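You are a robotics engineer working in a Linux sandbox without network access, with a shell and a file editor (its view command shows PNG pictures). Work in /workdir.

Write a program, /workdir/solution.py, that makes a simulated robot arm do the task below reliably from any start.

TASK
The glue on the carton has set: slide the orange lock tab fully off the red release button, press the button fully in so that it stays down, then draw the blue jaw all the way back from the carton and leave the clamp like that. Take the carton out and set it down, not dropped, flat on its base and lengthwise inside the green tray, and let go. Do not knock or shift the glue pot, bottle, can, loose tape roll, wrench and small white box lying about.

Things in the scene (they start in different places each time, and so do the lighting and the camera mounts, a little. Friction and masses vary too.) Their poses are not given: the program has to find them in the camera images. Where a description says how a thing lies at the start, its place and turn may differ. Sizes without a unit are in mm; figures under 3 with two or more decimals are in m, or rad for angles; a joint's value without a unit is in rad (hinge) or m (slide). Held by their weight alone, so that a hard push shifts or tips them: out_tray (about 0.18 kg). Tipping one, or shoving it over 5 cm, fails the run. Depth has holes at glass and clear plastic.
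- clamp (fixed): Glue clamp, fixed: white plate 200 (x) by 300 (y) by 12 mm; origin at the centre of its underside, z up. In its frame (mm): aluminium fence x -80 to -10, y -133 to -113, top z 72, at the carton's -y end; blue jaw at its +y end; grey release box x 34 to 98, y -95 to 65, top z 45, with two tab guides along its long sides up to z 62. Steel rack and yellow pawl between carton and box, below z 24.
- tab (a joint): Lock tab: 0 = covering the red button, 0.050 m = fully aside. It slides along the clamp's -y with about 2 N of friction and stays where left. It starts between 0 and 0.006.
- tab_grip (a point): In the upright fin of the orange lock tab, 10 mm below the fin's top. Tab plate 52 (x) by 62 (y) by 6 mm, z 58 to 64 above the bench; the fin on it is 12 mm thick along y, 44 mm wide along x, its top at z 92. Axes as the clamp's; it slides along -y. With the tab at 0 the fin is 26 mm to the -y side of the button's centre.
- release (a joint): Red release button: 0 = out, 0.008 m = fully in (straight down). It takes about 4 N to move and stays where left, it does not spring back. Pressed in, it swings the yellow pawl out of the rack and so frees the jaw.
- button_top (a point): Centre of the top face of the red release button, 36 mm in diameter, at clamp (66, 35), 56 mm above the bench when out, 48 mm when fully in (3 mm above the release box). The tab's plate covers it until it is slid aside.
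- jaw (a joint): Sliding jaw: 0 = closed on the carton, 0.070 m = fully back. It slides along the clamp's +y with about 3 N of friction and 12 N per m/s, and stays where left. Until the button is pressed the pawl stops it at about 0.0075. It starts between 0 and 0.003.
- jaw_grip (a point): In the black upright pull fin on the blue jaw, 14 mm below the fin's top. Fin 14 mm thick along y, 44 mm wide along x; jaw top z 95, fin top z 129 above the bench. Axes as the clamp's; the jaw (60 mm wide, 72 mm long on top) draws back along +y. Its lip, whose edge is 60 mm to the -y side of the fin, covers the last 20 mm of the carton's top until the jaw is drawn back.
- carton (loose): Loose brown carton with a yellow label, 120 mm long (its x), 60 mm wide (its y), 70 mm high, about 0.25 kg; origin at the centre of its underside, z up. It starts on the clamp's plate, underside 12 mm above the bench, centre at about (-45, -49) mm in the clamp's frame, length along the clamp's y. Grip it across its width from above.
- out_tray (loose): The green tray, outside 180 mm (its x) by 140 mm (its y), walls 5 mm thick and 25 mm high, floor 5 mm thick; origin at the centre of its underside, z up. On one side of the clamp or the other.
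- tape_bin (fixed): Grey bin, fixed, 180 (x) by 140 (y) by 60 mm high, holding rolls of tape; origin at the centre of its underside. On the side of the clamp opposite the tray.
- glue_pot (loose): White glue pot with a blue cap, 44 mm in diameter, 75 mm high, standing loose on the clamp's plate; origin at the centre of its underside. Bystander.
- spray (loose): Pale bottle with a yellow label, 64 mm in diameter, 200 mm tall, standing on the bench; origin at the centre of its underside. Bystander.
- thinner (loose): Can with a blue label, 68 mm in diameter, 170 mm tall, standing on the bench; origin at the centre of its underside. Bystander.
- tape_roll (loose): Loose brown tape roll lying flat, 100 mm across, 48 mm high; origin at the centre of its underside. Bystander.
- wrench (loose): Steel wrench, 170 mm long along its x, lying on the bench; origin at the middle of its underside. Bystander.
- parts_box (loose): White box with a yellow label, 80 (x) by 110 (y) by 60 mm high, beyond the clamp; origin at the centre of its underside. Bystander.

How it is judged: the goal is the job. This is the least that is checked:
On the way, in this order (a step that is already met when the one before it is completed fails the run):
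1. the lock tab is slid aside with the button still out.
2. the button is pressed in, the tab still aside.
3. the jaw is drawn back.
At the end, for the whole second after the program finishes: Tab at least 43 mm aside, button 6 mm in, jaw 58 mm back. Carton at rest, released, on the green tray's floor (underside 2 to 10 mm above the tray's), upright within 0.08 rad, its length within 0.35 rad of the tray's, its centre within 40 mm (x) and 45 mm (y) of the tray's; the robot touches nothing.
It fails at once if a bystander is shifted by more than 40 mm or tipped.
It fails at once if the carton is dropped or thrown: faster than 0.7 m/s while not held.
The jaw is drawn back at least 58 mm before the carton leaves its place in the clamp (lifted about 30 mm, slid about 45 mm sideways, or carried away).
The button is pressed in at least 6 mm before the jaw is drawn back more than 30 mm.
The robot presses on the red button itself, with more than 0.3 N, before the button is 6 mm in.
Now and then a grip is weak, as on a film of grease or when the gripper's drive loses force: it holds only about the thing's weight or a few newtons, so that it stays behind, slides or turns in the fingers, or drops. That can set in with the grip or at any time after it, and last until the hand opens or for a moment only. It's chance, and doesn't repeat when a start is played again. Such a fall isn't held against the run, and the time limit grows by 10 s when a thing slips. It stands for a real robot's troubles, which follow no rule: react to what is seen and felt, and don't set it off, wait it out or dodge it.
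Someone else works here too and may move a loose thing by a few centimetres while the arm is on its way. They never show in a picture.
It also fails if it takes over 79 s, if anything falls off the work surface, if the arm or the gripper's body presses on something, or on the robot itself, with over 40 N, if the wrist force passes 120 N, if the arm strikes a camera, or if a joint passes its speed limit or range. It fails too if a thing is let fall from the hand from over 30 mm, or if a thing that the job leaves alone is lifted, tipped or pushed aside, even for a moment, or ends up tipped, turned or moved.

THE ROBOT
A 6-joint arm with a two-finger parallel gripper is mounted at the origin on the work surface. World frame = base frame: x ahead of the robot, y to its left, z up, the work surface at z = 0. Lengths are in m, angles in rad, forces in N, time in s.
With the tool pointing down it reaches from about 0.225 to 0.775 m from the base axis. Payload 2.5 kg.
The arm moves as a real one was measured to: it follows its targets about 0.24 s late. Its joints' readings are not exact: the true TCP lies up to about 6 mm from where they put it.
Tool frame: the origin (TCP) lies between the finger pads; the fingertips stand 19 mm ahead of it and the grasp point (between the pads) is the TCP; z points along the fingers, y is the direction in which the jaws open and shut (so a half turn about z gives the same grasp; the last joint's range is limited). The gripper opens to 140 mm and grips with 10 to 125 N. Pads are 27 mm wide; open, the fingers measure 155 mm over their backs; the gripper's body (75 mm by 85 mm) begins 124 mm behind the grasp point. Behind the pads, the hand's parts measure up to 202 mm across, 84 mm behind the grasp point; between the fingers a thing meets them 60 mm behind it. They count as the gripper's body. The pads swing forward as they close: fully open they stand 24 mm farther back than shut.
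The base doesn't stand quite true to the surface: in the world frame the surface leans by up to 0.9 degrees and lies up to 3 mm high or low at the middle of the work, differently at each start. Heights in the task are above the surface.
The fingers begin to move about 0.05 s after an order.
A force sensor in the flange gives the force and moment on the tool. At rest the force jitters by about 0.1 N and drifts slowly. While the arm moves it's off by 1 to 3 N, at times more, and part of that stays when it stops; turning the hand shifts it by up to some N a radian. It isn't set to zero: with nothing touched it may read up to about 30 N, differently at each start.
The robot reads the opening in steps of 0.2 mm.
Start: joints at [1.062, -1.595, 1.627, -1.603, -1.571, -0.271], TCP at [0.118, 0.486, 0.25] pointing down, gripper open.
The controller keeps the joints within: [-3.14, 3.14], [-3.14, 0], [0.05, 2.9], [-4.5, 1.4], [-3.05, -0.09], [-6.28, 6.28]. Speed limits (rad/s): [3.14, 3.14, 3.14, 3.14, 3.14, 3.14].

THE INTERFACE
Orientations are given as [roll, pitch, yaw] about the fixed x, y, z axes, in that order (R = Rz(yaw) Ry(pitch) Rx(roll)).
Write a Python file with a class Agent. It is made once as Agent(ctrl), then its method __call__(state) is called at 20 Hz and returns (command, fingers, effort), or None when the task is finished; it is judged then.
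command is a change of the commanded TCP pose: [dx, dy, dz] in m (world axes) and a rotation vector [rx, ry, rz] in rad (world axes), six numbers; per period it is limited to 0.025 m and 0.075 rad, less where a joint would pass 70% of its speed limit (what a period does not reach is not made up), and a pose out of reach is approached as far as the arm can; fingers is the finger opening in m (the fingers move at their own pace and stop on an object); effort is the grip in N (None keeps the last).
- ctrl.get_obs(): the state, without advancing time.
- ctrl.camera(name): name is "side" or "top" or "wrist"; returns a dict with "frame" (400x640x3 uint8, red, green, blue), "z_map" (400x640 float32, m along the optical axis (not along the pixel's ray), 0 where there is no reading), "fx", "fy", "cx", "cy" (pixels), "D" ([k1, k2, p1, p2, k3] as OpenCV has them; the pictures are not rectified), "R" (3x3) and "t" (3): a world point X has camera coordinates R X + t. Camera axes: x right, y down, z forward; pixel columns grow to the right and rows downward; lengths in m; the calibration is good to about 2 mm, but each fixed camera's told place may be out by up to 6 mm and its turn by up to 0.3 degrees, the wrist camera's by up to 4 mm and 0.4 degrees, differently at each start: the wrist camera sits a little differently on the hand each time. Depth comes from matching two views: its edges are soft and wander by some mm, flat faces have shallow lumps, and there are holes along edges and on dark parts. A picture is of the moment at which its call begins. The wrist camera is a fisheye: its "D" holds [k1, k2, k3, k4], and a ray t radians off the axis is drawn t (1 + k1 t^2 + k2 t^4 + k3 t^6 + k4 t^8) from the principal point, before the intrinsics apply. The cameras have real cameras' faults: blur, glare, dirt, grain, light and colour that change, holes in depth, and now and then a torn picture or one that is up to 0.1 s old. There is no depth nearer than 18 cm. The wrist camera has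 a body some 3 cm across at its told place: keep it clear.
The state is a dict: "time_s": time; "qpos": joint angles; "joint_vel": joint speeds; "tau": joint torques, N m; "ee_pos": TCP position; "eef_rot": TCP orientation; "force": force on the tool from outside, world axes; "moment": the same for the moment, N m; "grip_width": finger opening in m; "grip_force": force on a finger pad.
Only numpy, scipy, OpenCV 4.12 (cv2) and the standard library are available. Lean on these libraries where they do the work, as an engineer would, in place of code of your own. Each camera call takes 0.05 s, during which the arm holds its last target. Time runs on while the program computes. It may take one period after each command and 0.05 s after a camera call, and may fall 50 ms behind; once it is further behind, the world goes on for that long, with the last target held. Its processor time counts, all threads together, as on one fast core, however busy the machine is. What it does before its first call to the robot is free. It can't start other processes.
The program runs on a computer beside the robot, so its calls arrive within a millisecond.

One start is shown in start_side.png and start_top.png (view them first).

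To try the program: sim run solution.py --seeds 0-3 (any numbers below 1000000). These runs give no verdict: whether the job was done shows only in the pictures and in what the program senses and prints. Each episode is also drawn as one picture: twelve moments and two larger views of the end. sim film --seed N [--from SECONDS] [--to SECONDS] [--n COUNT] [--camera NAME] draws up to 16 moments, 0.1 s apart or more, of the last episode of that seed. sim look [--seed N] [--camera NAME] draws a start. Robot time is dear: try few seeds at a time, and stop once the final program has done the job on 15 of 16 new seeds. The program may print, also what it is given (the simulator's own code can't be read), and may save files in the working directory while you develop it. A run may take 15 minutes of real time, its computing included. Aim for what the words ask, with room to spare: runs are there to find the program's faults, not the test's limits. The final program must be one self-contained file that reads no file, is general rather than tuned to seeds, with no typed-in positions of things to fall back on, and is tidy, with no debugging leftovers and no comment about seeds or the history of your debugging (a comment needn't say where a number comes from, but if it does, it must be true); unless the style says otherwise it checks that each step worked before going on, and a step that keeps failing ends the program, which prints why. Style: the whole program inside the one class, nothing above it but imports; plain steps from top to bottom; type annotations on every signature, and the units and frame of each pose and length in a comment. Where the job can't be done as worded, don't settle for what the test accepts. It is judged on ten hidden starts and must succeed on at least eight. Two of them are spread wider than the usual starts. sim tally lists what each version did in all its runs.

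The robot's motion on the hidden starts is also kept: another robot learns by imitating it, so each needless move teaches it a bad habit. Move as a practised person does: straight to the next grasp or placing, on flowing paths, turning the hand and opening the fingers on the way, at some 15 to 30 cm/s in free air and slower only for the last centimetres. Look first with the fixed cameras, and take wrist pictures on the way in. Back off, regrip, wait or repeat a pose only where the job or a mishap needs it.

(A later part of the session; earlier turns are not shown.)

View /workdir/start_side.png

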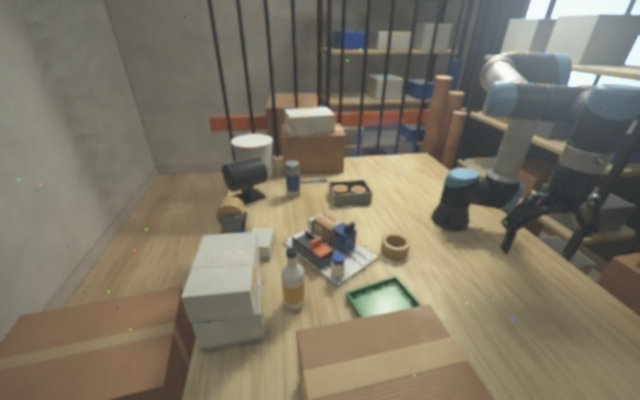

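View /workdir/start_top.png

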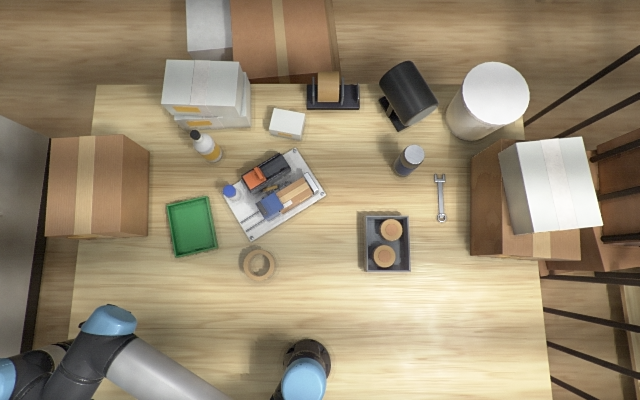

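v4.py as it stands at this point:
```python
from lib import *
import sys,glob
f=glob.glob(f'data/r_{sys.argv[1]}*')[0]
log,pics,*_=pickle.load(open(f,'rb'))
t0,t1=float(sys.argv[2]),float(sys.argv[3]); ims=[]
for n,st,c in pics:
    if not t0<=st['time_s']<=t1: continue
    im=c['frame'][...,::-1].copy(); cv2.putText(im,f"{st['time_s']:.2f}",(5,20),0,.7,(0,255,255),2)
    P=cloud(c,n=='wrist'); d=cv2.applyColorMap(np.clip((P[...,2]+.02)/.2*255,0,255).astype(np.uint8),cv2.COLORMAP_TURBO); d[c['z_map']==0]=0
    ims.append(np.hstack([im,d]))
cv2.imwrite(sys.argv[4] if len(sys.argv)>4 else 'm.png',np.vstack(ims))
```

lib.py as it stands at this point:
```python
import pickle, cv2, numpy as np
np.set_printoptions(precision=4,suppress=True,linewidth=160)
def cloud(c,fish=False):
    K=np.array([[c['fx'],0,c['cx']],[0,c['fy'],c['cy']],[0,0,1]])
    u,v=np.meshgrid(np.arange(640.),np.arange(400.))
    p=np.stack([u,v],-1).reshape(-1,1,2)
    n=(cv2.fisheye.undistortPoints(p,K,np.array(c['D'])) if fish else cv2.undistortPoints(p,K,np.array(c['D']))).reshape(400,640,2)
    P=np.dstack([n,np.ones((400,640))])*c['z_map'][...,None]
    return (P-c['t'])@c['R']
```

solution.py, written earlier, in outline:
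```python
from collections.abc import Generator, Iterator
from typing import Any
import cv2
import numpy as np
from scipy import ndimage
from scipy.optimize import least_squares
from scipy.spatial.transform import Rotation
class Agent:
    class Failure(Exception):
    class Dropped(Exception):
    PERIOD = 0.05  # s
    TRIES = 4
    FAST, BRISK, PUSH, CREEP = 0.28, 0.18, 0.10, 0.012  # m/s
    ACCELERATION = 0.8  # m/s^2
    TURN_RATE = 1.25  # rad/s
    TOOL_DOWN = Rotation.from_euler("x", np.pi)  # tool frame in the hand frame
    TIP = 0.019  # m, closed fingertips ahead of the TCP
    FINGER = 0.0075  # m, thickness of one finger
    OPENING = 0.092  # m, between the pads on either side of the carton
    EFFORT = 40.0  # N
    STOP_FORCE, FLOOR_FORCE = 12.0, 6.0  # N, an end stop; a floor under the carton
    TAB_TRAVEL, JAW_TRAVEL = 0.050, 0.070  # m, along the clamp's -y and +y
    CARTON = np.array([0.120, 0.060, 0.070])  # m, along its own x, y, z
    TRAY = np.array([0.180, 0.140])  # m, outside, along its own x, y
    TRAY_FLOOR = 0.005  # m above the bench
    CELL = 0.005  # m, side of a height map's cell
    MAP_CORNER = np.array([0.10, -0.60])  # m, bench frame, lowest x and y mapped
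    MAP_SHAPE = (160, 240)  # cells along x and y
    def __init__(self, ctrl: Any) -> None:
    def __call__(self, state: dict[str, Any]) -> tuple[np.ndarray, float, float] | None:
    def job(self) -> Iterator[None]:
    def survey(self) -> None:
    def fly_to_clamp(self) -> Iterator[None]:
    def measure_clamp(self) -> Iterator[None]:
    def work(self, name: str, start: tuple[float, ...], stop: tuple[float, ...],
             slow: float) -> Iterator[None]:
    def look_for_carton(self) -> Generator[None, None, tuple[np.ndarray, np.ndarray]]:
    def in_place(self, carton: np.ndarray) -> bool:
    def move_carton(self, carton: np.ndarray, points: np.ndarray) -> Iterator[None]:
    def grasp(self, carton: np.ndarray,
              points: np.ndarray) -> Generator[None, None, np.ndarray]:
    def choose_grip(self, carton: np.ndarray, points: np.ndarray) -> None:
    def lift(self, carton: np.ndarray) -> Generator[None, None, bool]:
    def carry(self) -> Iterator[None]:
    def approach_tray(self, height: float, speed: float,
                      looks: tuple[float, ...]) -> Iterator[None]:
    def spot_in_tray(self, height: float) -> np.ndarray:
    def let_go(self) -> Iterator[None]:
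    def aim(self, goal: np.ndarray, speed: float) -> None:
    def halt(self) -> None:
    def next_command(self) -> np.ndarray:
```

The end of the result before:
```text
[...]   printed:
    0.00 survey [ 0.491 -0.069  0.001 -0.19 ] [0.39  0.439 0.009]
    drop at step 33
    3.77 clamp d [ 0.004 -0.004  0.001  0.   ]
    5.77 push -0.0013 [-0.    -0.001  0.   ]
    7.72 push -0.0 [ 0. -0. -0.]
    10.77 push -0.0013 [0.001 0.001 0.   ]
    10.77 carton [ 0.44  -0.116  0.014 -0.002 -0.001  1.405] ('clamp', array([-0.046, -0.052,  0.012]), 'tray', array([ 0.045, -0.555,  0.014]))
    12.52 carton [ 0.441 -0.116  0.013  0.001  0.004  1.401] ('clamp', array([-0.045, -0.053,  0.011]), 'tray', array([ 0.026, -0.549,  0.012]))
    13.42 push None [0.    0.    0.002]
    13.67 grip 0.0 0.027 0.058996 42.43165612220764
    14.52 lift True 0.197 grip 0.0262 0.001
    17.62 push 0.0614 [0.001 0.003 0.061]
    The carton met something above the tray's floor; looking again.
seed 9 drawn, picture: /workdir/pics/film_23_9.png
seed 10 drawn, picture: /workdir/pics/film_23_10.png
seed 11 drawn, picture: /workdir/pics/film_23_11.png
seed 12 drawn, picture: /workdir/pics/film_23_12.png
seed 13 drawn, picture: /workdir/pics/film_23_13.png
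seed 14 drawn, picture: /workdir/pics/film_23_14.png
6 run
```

```bash
cd /workdir; sim film --seed 11 --from 15 --to 16.4 --n 12 --camera wrist; sim film --seed 14 --from 14.8 --to 18.2 --n 16 --camera wrist; python3 v4.py 15013 16 18; python3 v4.py 16823 15.9 19 m2.png
```

```text
picture: /workdir/pics/part_0_11.png
picture: /workdir/pics/part_1_14.png
```

View /workdir/pics/part_0_11.png

View /workdir/pics/part_1_14.png

View /workdir/m.png

View /workdir/m2.png

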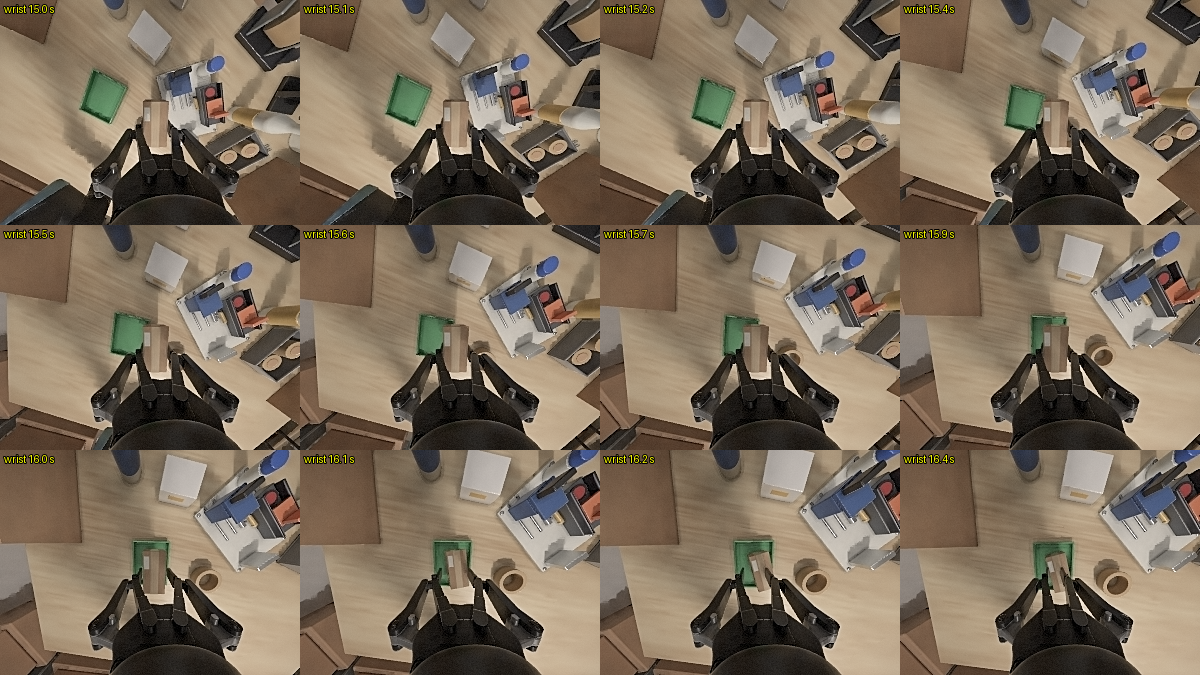

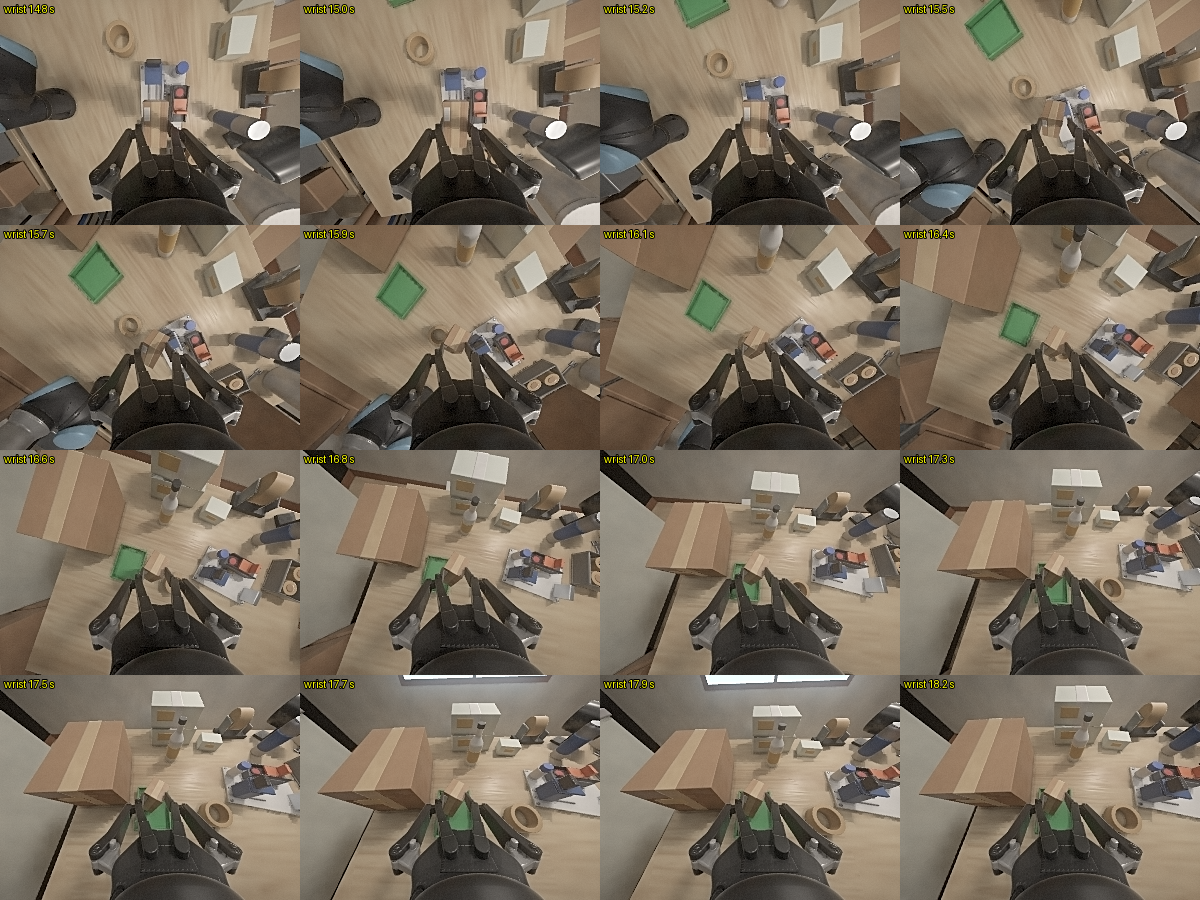

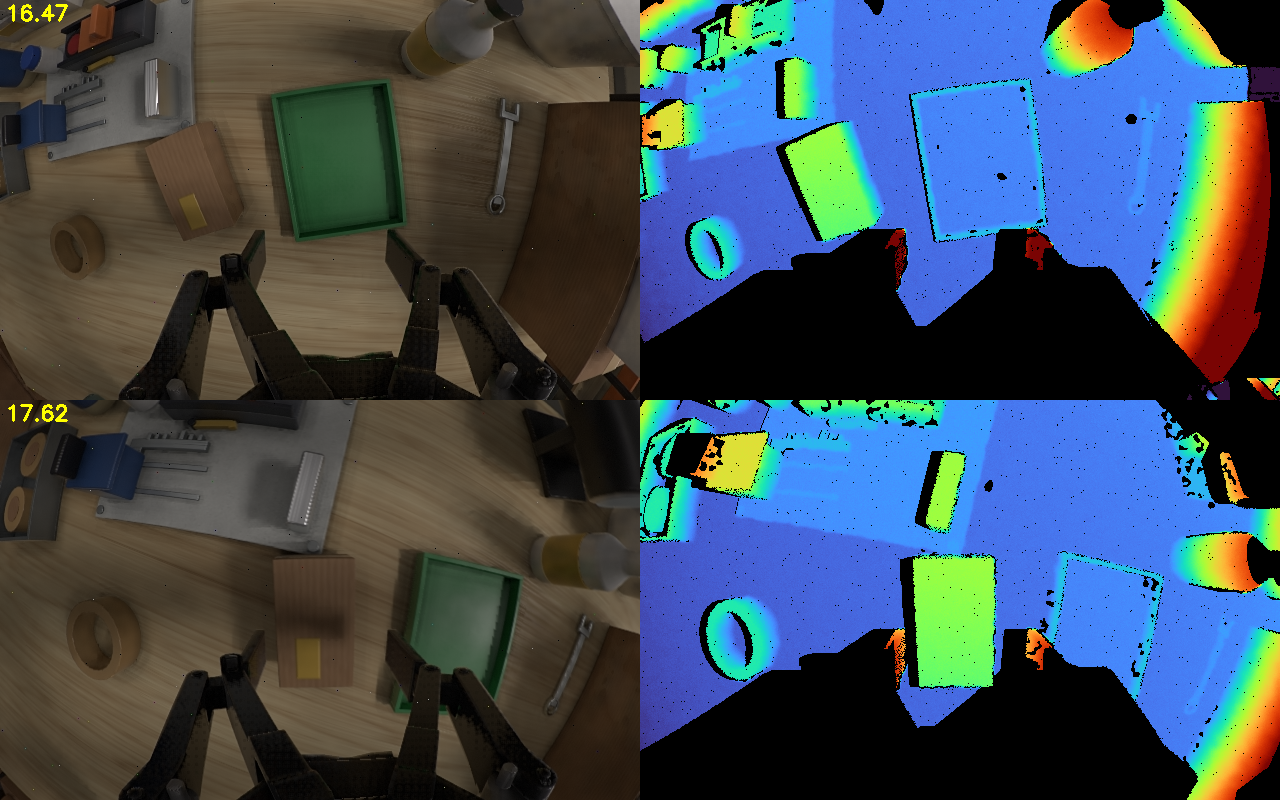

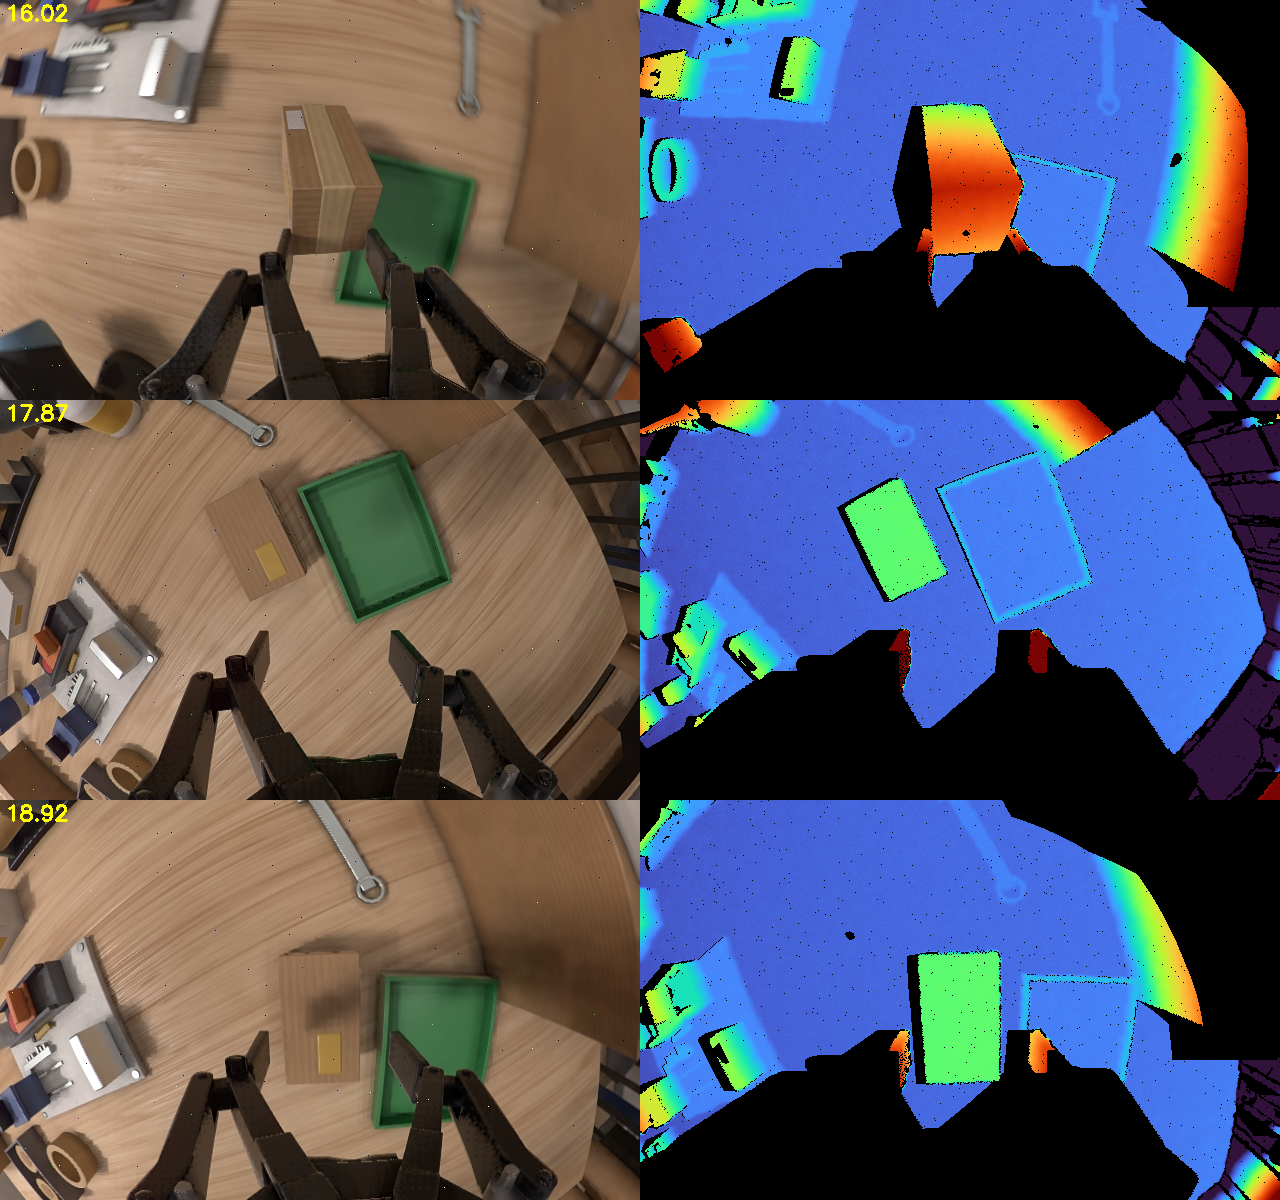

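```bash
cd /workdir; cat > off2.py <<'E'
from lib import *
import solution,time,glob,sys
class C:
    def __init__(s,d,st): s.d=d; s.st=st
    def camera(s,n): return s.d
    def get_obs(s): return s.st
f=glob.glob(f'data/r_{sys.argv[1]}*')[0]
log,pics,b,cl,tr,_=pickle.load(open(f,'rb')); print(f,'final tray',tr[[0,1,2,5]])
a=solution.Agent(C(pics[0][2],pics[0][1])); a.survey(); a.clamp=cl
for i,(n,st,c) in enumerate(pics[4:]):
    a.ctrl=C(c,st); P,g=a.scan(n); a.track_tray(P,g); print('  %.2f'%st['time_s'],len(g),a.tray[[0,1,2,5]], a.find_tray(P,g))
if len(sys.argv)>2:
  for st,sent,h in log:
    if float(sys.argv[2])<st['time_s']<float(sys.argv[3]): print('%.2f'%st['time_s'],st['ee_pos'],st['force'].round(1),'%.4f %.1f'%(st['grip_width'],st['grip_force']))
E
python3 off2.py 16823; python3 off2.py 15010 17.7 18.6;  python3 off2.py 15009 13.9 15.0 | tail -22; python3 v4.py 15010 16 20.2
```

View /workdir/m.png

```text
data/r_16823_19593.pkl final tray [ 0.3188 -0.4509  0.0007  2.7194]
  10.87 410 [ 0.3602 -0.3616  0.0018  3.1091] None
  12.57 32 [ 0.3602 -0.3616  0.0018  3.1091] None
  14.27 1 [ 0.3602 -0.3616  0.0018  3.1091] None
  15.17 324 [ 0.348  -0.2841  0.0018  3.2813] [ 0.4241 -0.3339  0.      0.      0.      2.8866]
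  15.42 443 [ 0.3005 -0.3136  0.0001  3.0099] [ 0.3428 -0.3503  0.      0.      0.      3.0689]
  16.02 1174 [ 0.3501 -0.3818 -0.0007  2.1328] [ 0.338  -0.3961  0.      0.      0.      3.0902]
  17.87 1788 [ 0.3188 -0.4509  0.0007  2.7194] [ 0.3193 -0.451   0.      0.      0.      2.7159]
  18.92 1258 [ 0.3198 -0.4499  0.0026  2.683 ] [ 0.3196 -0.4505  0.      0.      0.      2.6899]
data/r_15010_19581.pkl final tray [ 0.3999  0.428  -0.0011  3.0453]
  10.14 1151 [ 0.3923  0.4161 -0.0018  3.0246] [0.3921 0.4163 0.     0.     0.     3.0208]
  11.84 0 [ 0.3923  0.4161 -0.0018  3.0246] None
  13.84 0 [ 0.3923  0.4161 -0.0018  3.0246] None
  14.89 277 [ 0.402   0.4167 -0.0018  3.1797] [0.414  0.4214 0.     0.     0.     2.2178]
  15.34 563 [ 0.3985  0.4142 -0.001   3.032 ] [0.3984 0.4131 0.     0.     0.     3.0481]
  16.34 1502 [ 0.3985  0.4295 -0.0009  3.0496] [0.3986 0.4295 0.     0.     0.     3.0491]
  17.59 1967 [ 0.396   0.424  -0.002   3.0539] [0.3959 0.424  0.     0.     0.     3.0594]
  19.29 1683 [ 0.3978  0.4245 -0.002   3.0327] [0.3972 0.4241 0.     0.     0.     3.0462]
  20.09 2013 [ 0.3983  0.4244 -0.002   3.0374] [0.3985 0.4244 0.     0.     0.     3.0319]
  22.14 1745 [ 0.3983  0.4248 -0.0019  3.0301] [0.3978 0.4244 0.     0.     0.     3.0477]
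  22.19 1661 [ 0.3982  0.4245 -0.0019  3.0397] [0.3981 0.4243 0.     0.     0.     3.0455]
  22.84 1507 [ 0.3964  0.4256 -0.0015  3.0673] [0.3966 0.426  0.     0.     0.     3.058 ]
  23.59 638 [ 0.3998  0.4295 -0.0011  3.0318] [0.3998 0.4296 0.     0.     0.     3.0319]
  23.84 812 [ 0.4001  0.4291 -0.0011  3.0542] [0.4001 0.4292 0.     0.     0.     3.0536]
  26.44 1209 [ 0.3999  0.4281 -0.0011  3.0441] [0.3999 0.4281 0.     0.     0.     3.0436]
17.74 [0.4143 0.2366 0.1138] [2.6 9.  5.1] 0.0920 0.0
17.79 [0.4144 0.2354 0.1102] [ 3.1 10.7  5.3] 0.0920 0.0
17.84 [0.4141 0.2346 0.1066] [ 3.3 10.4  5.5] 0.0920 0.0
17.89 [0.4134 0.234  0.1028] [2.7 9.5 5.2] 0.0920 0.0
17.94 [0.4127 0.2335 0.0984] [2.6 9.  6.4] 0.0920 0.0
17.99 [0.4121 0.2332 0.0933] [ 3.2 10.2  6.1] 0.0920 0.0
18.04 [0.4117 0.2329 0.0875] [3.2 9.8 6.1] 0.0920 0.0
18.09 [0.4114 0.2327 0.0811] [ 2.4 10.3  5.1] 0.0920 0.0
18.14 [0.4111 0.2325 0.0746] [2.1 9.6 5.1] 0.0920 0.0
18.19 [0.4119 0.2324 0.0695] [-3.3 18.2 30.2] 0.0920 2.8
18.24 [0.4112 0.2325 0.0639] [2.2 9.6 3.7] 0.0920 0.0
18.29 [0.4105 0.2322 0.0599] [ 1.8 10.3  3.2] 0.0920 0.0
18.34 [0.4104 0.2321 0.0597] [ 2.2 10.1  4.8] 0.0920 0.0
18.39 [0.4109 0.2322 0.0615] [ 2.6 10.6  5.2] 0.0920 0.0
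18.44 [0.4113 0.2323 0.0636] [ 2.  10.7  4.6] 0.0920 0.0
18.49 [0.4115 0.2324 0.0655] [2.1 9.3 4. ] 0.0920 0.0
18.54 [0.4116 0.2324 0.0676] [2.  8.7 3.5] 0.0920 0.0
18.59 [0.4117 0.2324 0.0702] [ 1.5 10.1  3.4] 0.0920 0.0
  26.53 1191 [ 0.3762 -0.2918  0.0014  0.1963] [ 0.376  -0.2915  0.      0.      0.      0.2006]
13.93 [ 0.5806 -0.1124  0.0594] [-2.5 -2.  -4.1] 0.0820 0.0
13.98 [ 0.5806 -0.1124  0.0591] [-2.1 -1.8 -3.8] 0.0697 0.0
14.03 [ 0.5806 -0.1124  0.0589] [-3.1  0.3 -0.2] 0.0590 41.6
14.08 [ 0.5808 -0.1125  0.059 ] [-3.  -0.8  4.2] 0.0590 42.7
14.13 [ 0.5808 -0.1125  0.059 ] [-3.4 -0.9  3.5] 0.0590 42.6
14.18 [ 0.5808 -0.1125  0.0591] [-2.9 -1.3  1.7] 0.0590 42.7
14.23 [ 0.5808 -0.1125  0.0591] [-2.  -2.  -3.9] 0.0590 42.1
14.28 [ 0.5805 -0.1124  0.0596] [-2.  -1.  -6.7] 0.0595 23.2
14.33 [ 0.5804 -0.1123  0.0613] [-1.4 -1.  -5.8] 0.0599 7.6
14.38 [ 0.5804 -0.1124  0.0642] [-2.2 -2.1 -5.8] 0.0599 6.3
14.43 [ 0.5805 -0.1124  0.0686] [-2.  -1.7 -4.6] 0.0599 5.5
14.48 [ 0.5805 -0.1124  0.0741] [-2.5 -1.1 -4.7] 0.0599 4.8
14.53 [ 0.5807 -0.1125  0.0806] [-2.4 -0.6 -4.9] 0.0599 4.2
14.58 [ 0.5808 -0.1125  0.0878] [-2.8 -1.5 -4.3] 0.0599 3.5
14.68 [ 0.5811 -0.1127  0.1032] [-2.9 -1.3 -3.1] 0.0531 0.0
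14.73 [ 0.5812 -0.1127  0.1098] [-2.8 -1.5 -3.1] 0.0332 0.0
14.78 [ 0.5812 -0.1127  0.1146] [-2.7 -0.6 -3.5] 0.0129 0.0
14.83 [ 0.5811 -0.1127  0.1176] [-2.9 -1.9 -2.9] 0.0229 0.0
14.88 [ 0.581  -0.1128  0.1196] [-2.3 -0.7 -3.7] 0.0353 0.0
14.93 [ 0.5808 -0.1132  0.1214] [-1.6 -1.3 -4.3] 0.0476 0.0
14.98 [ 0.5806 -0.1141  0.1235] [-2.6 -0.6 -4.3] 0.0602 0.0
```

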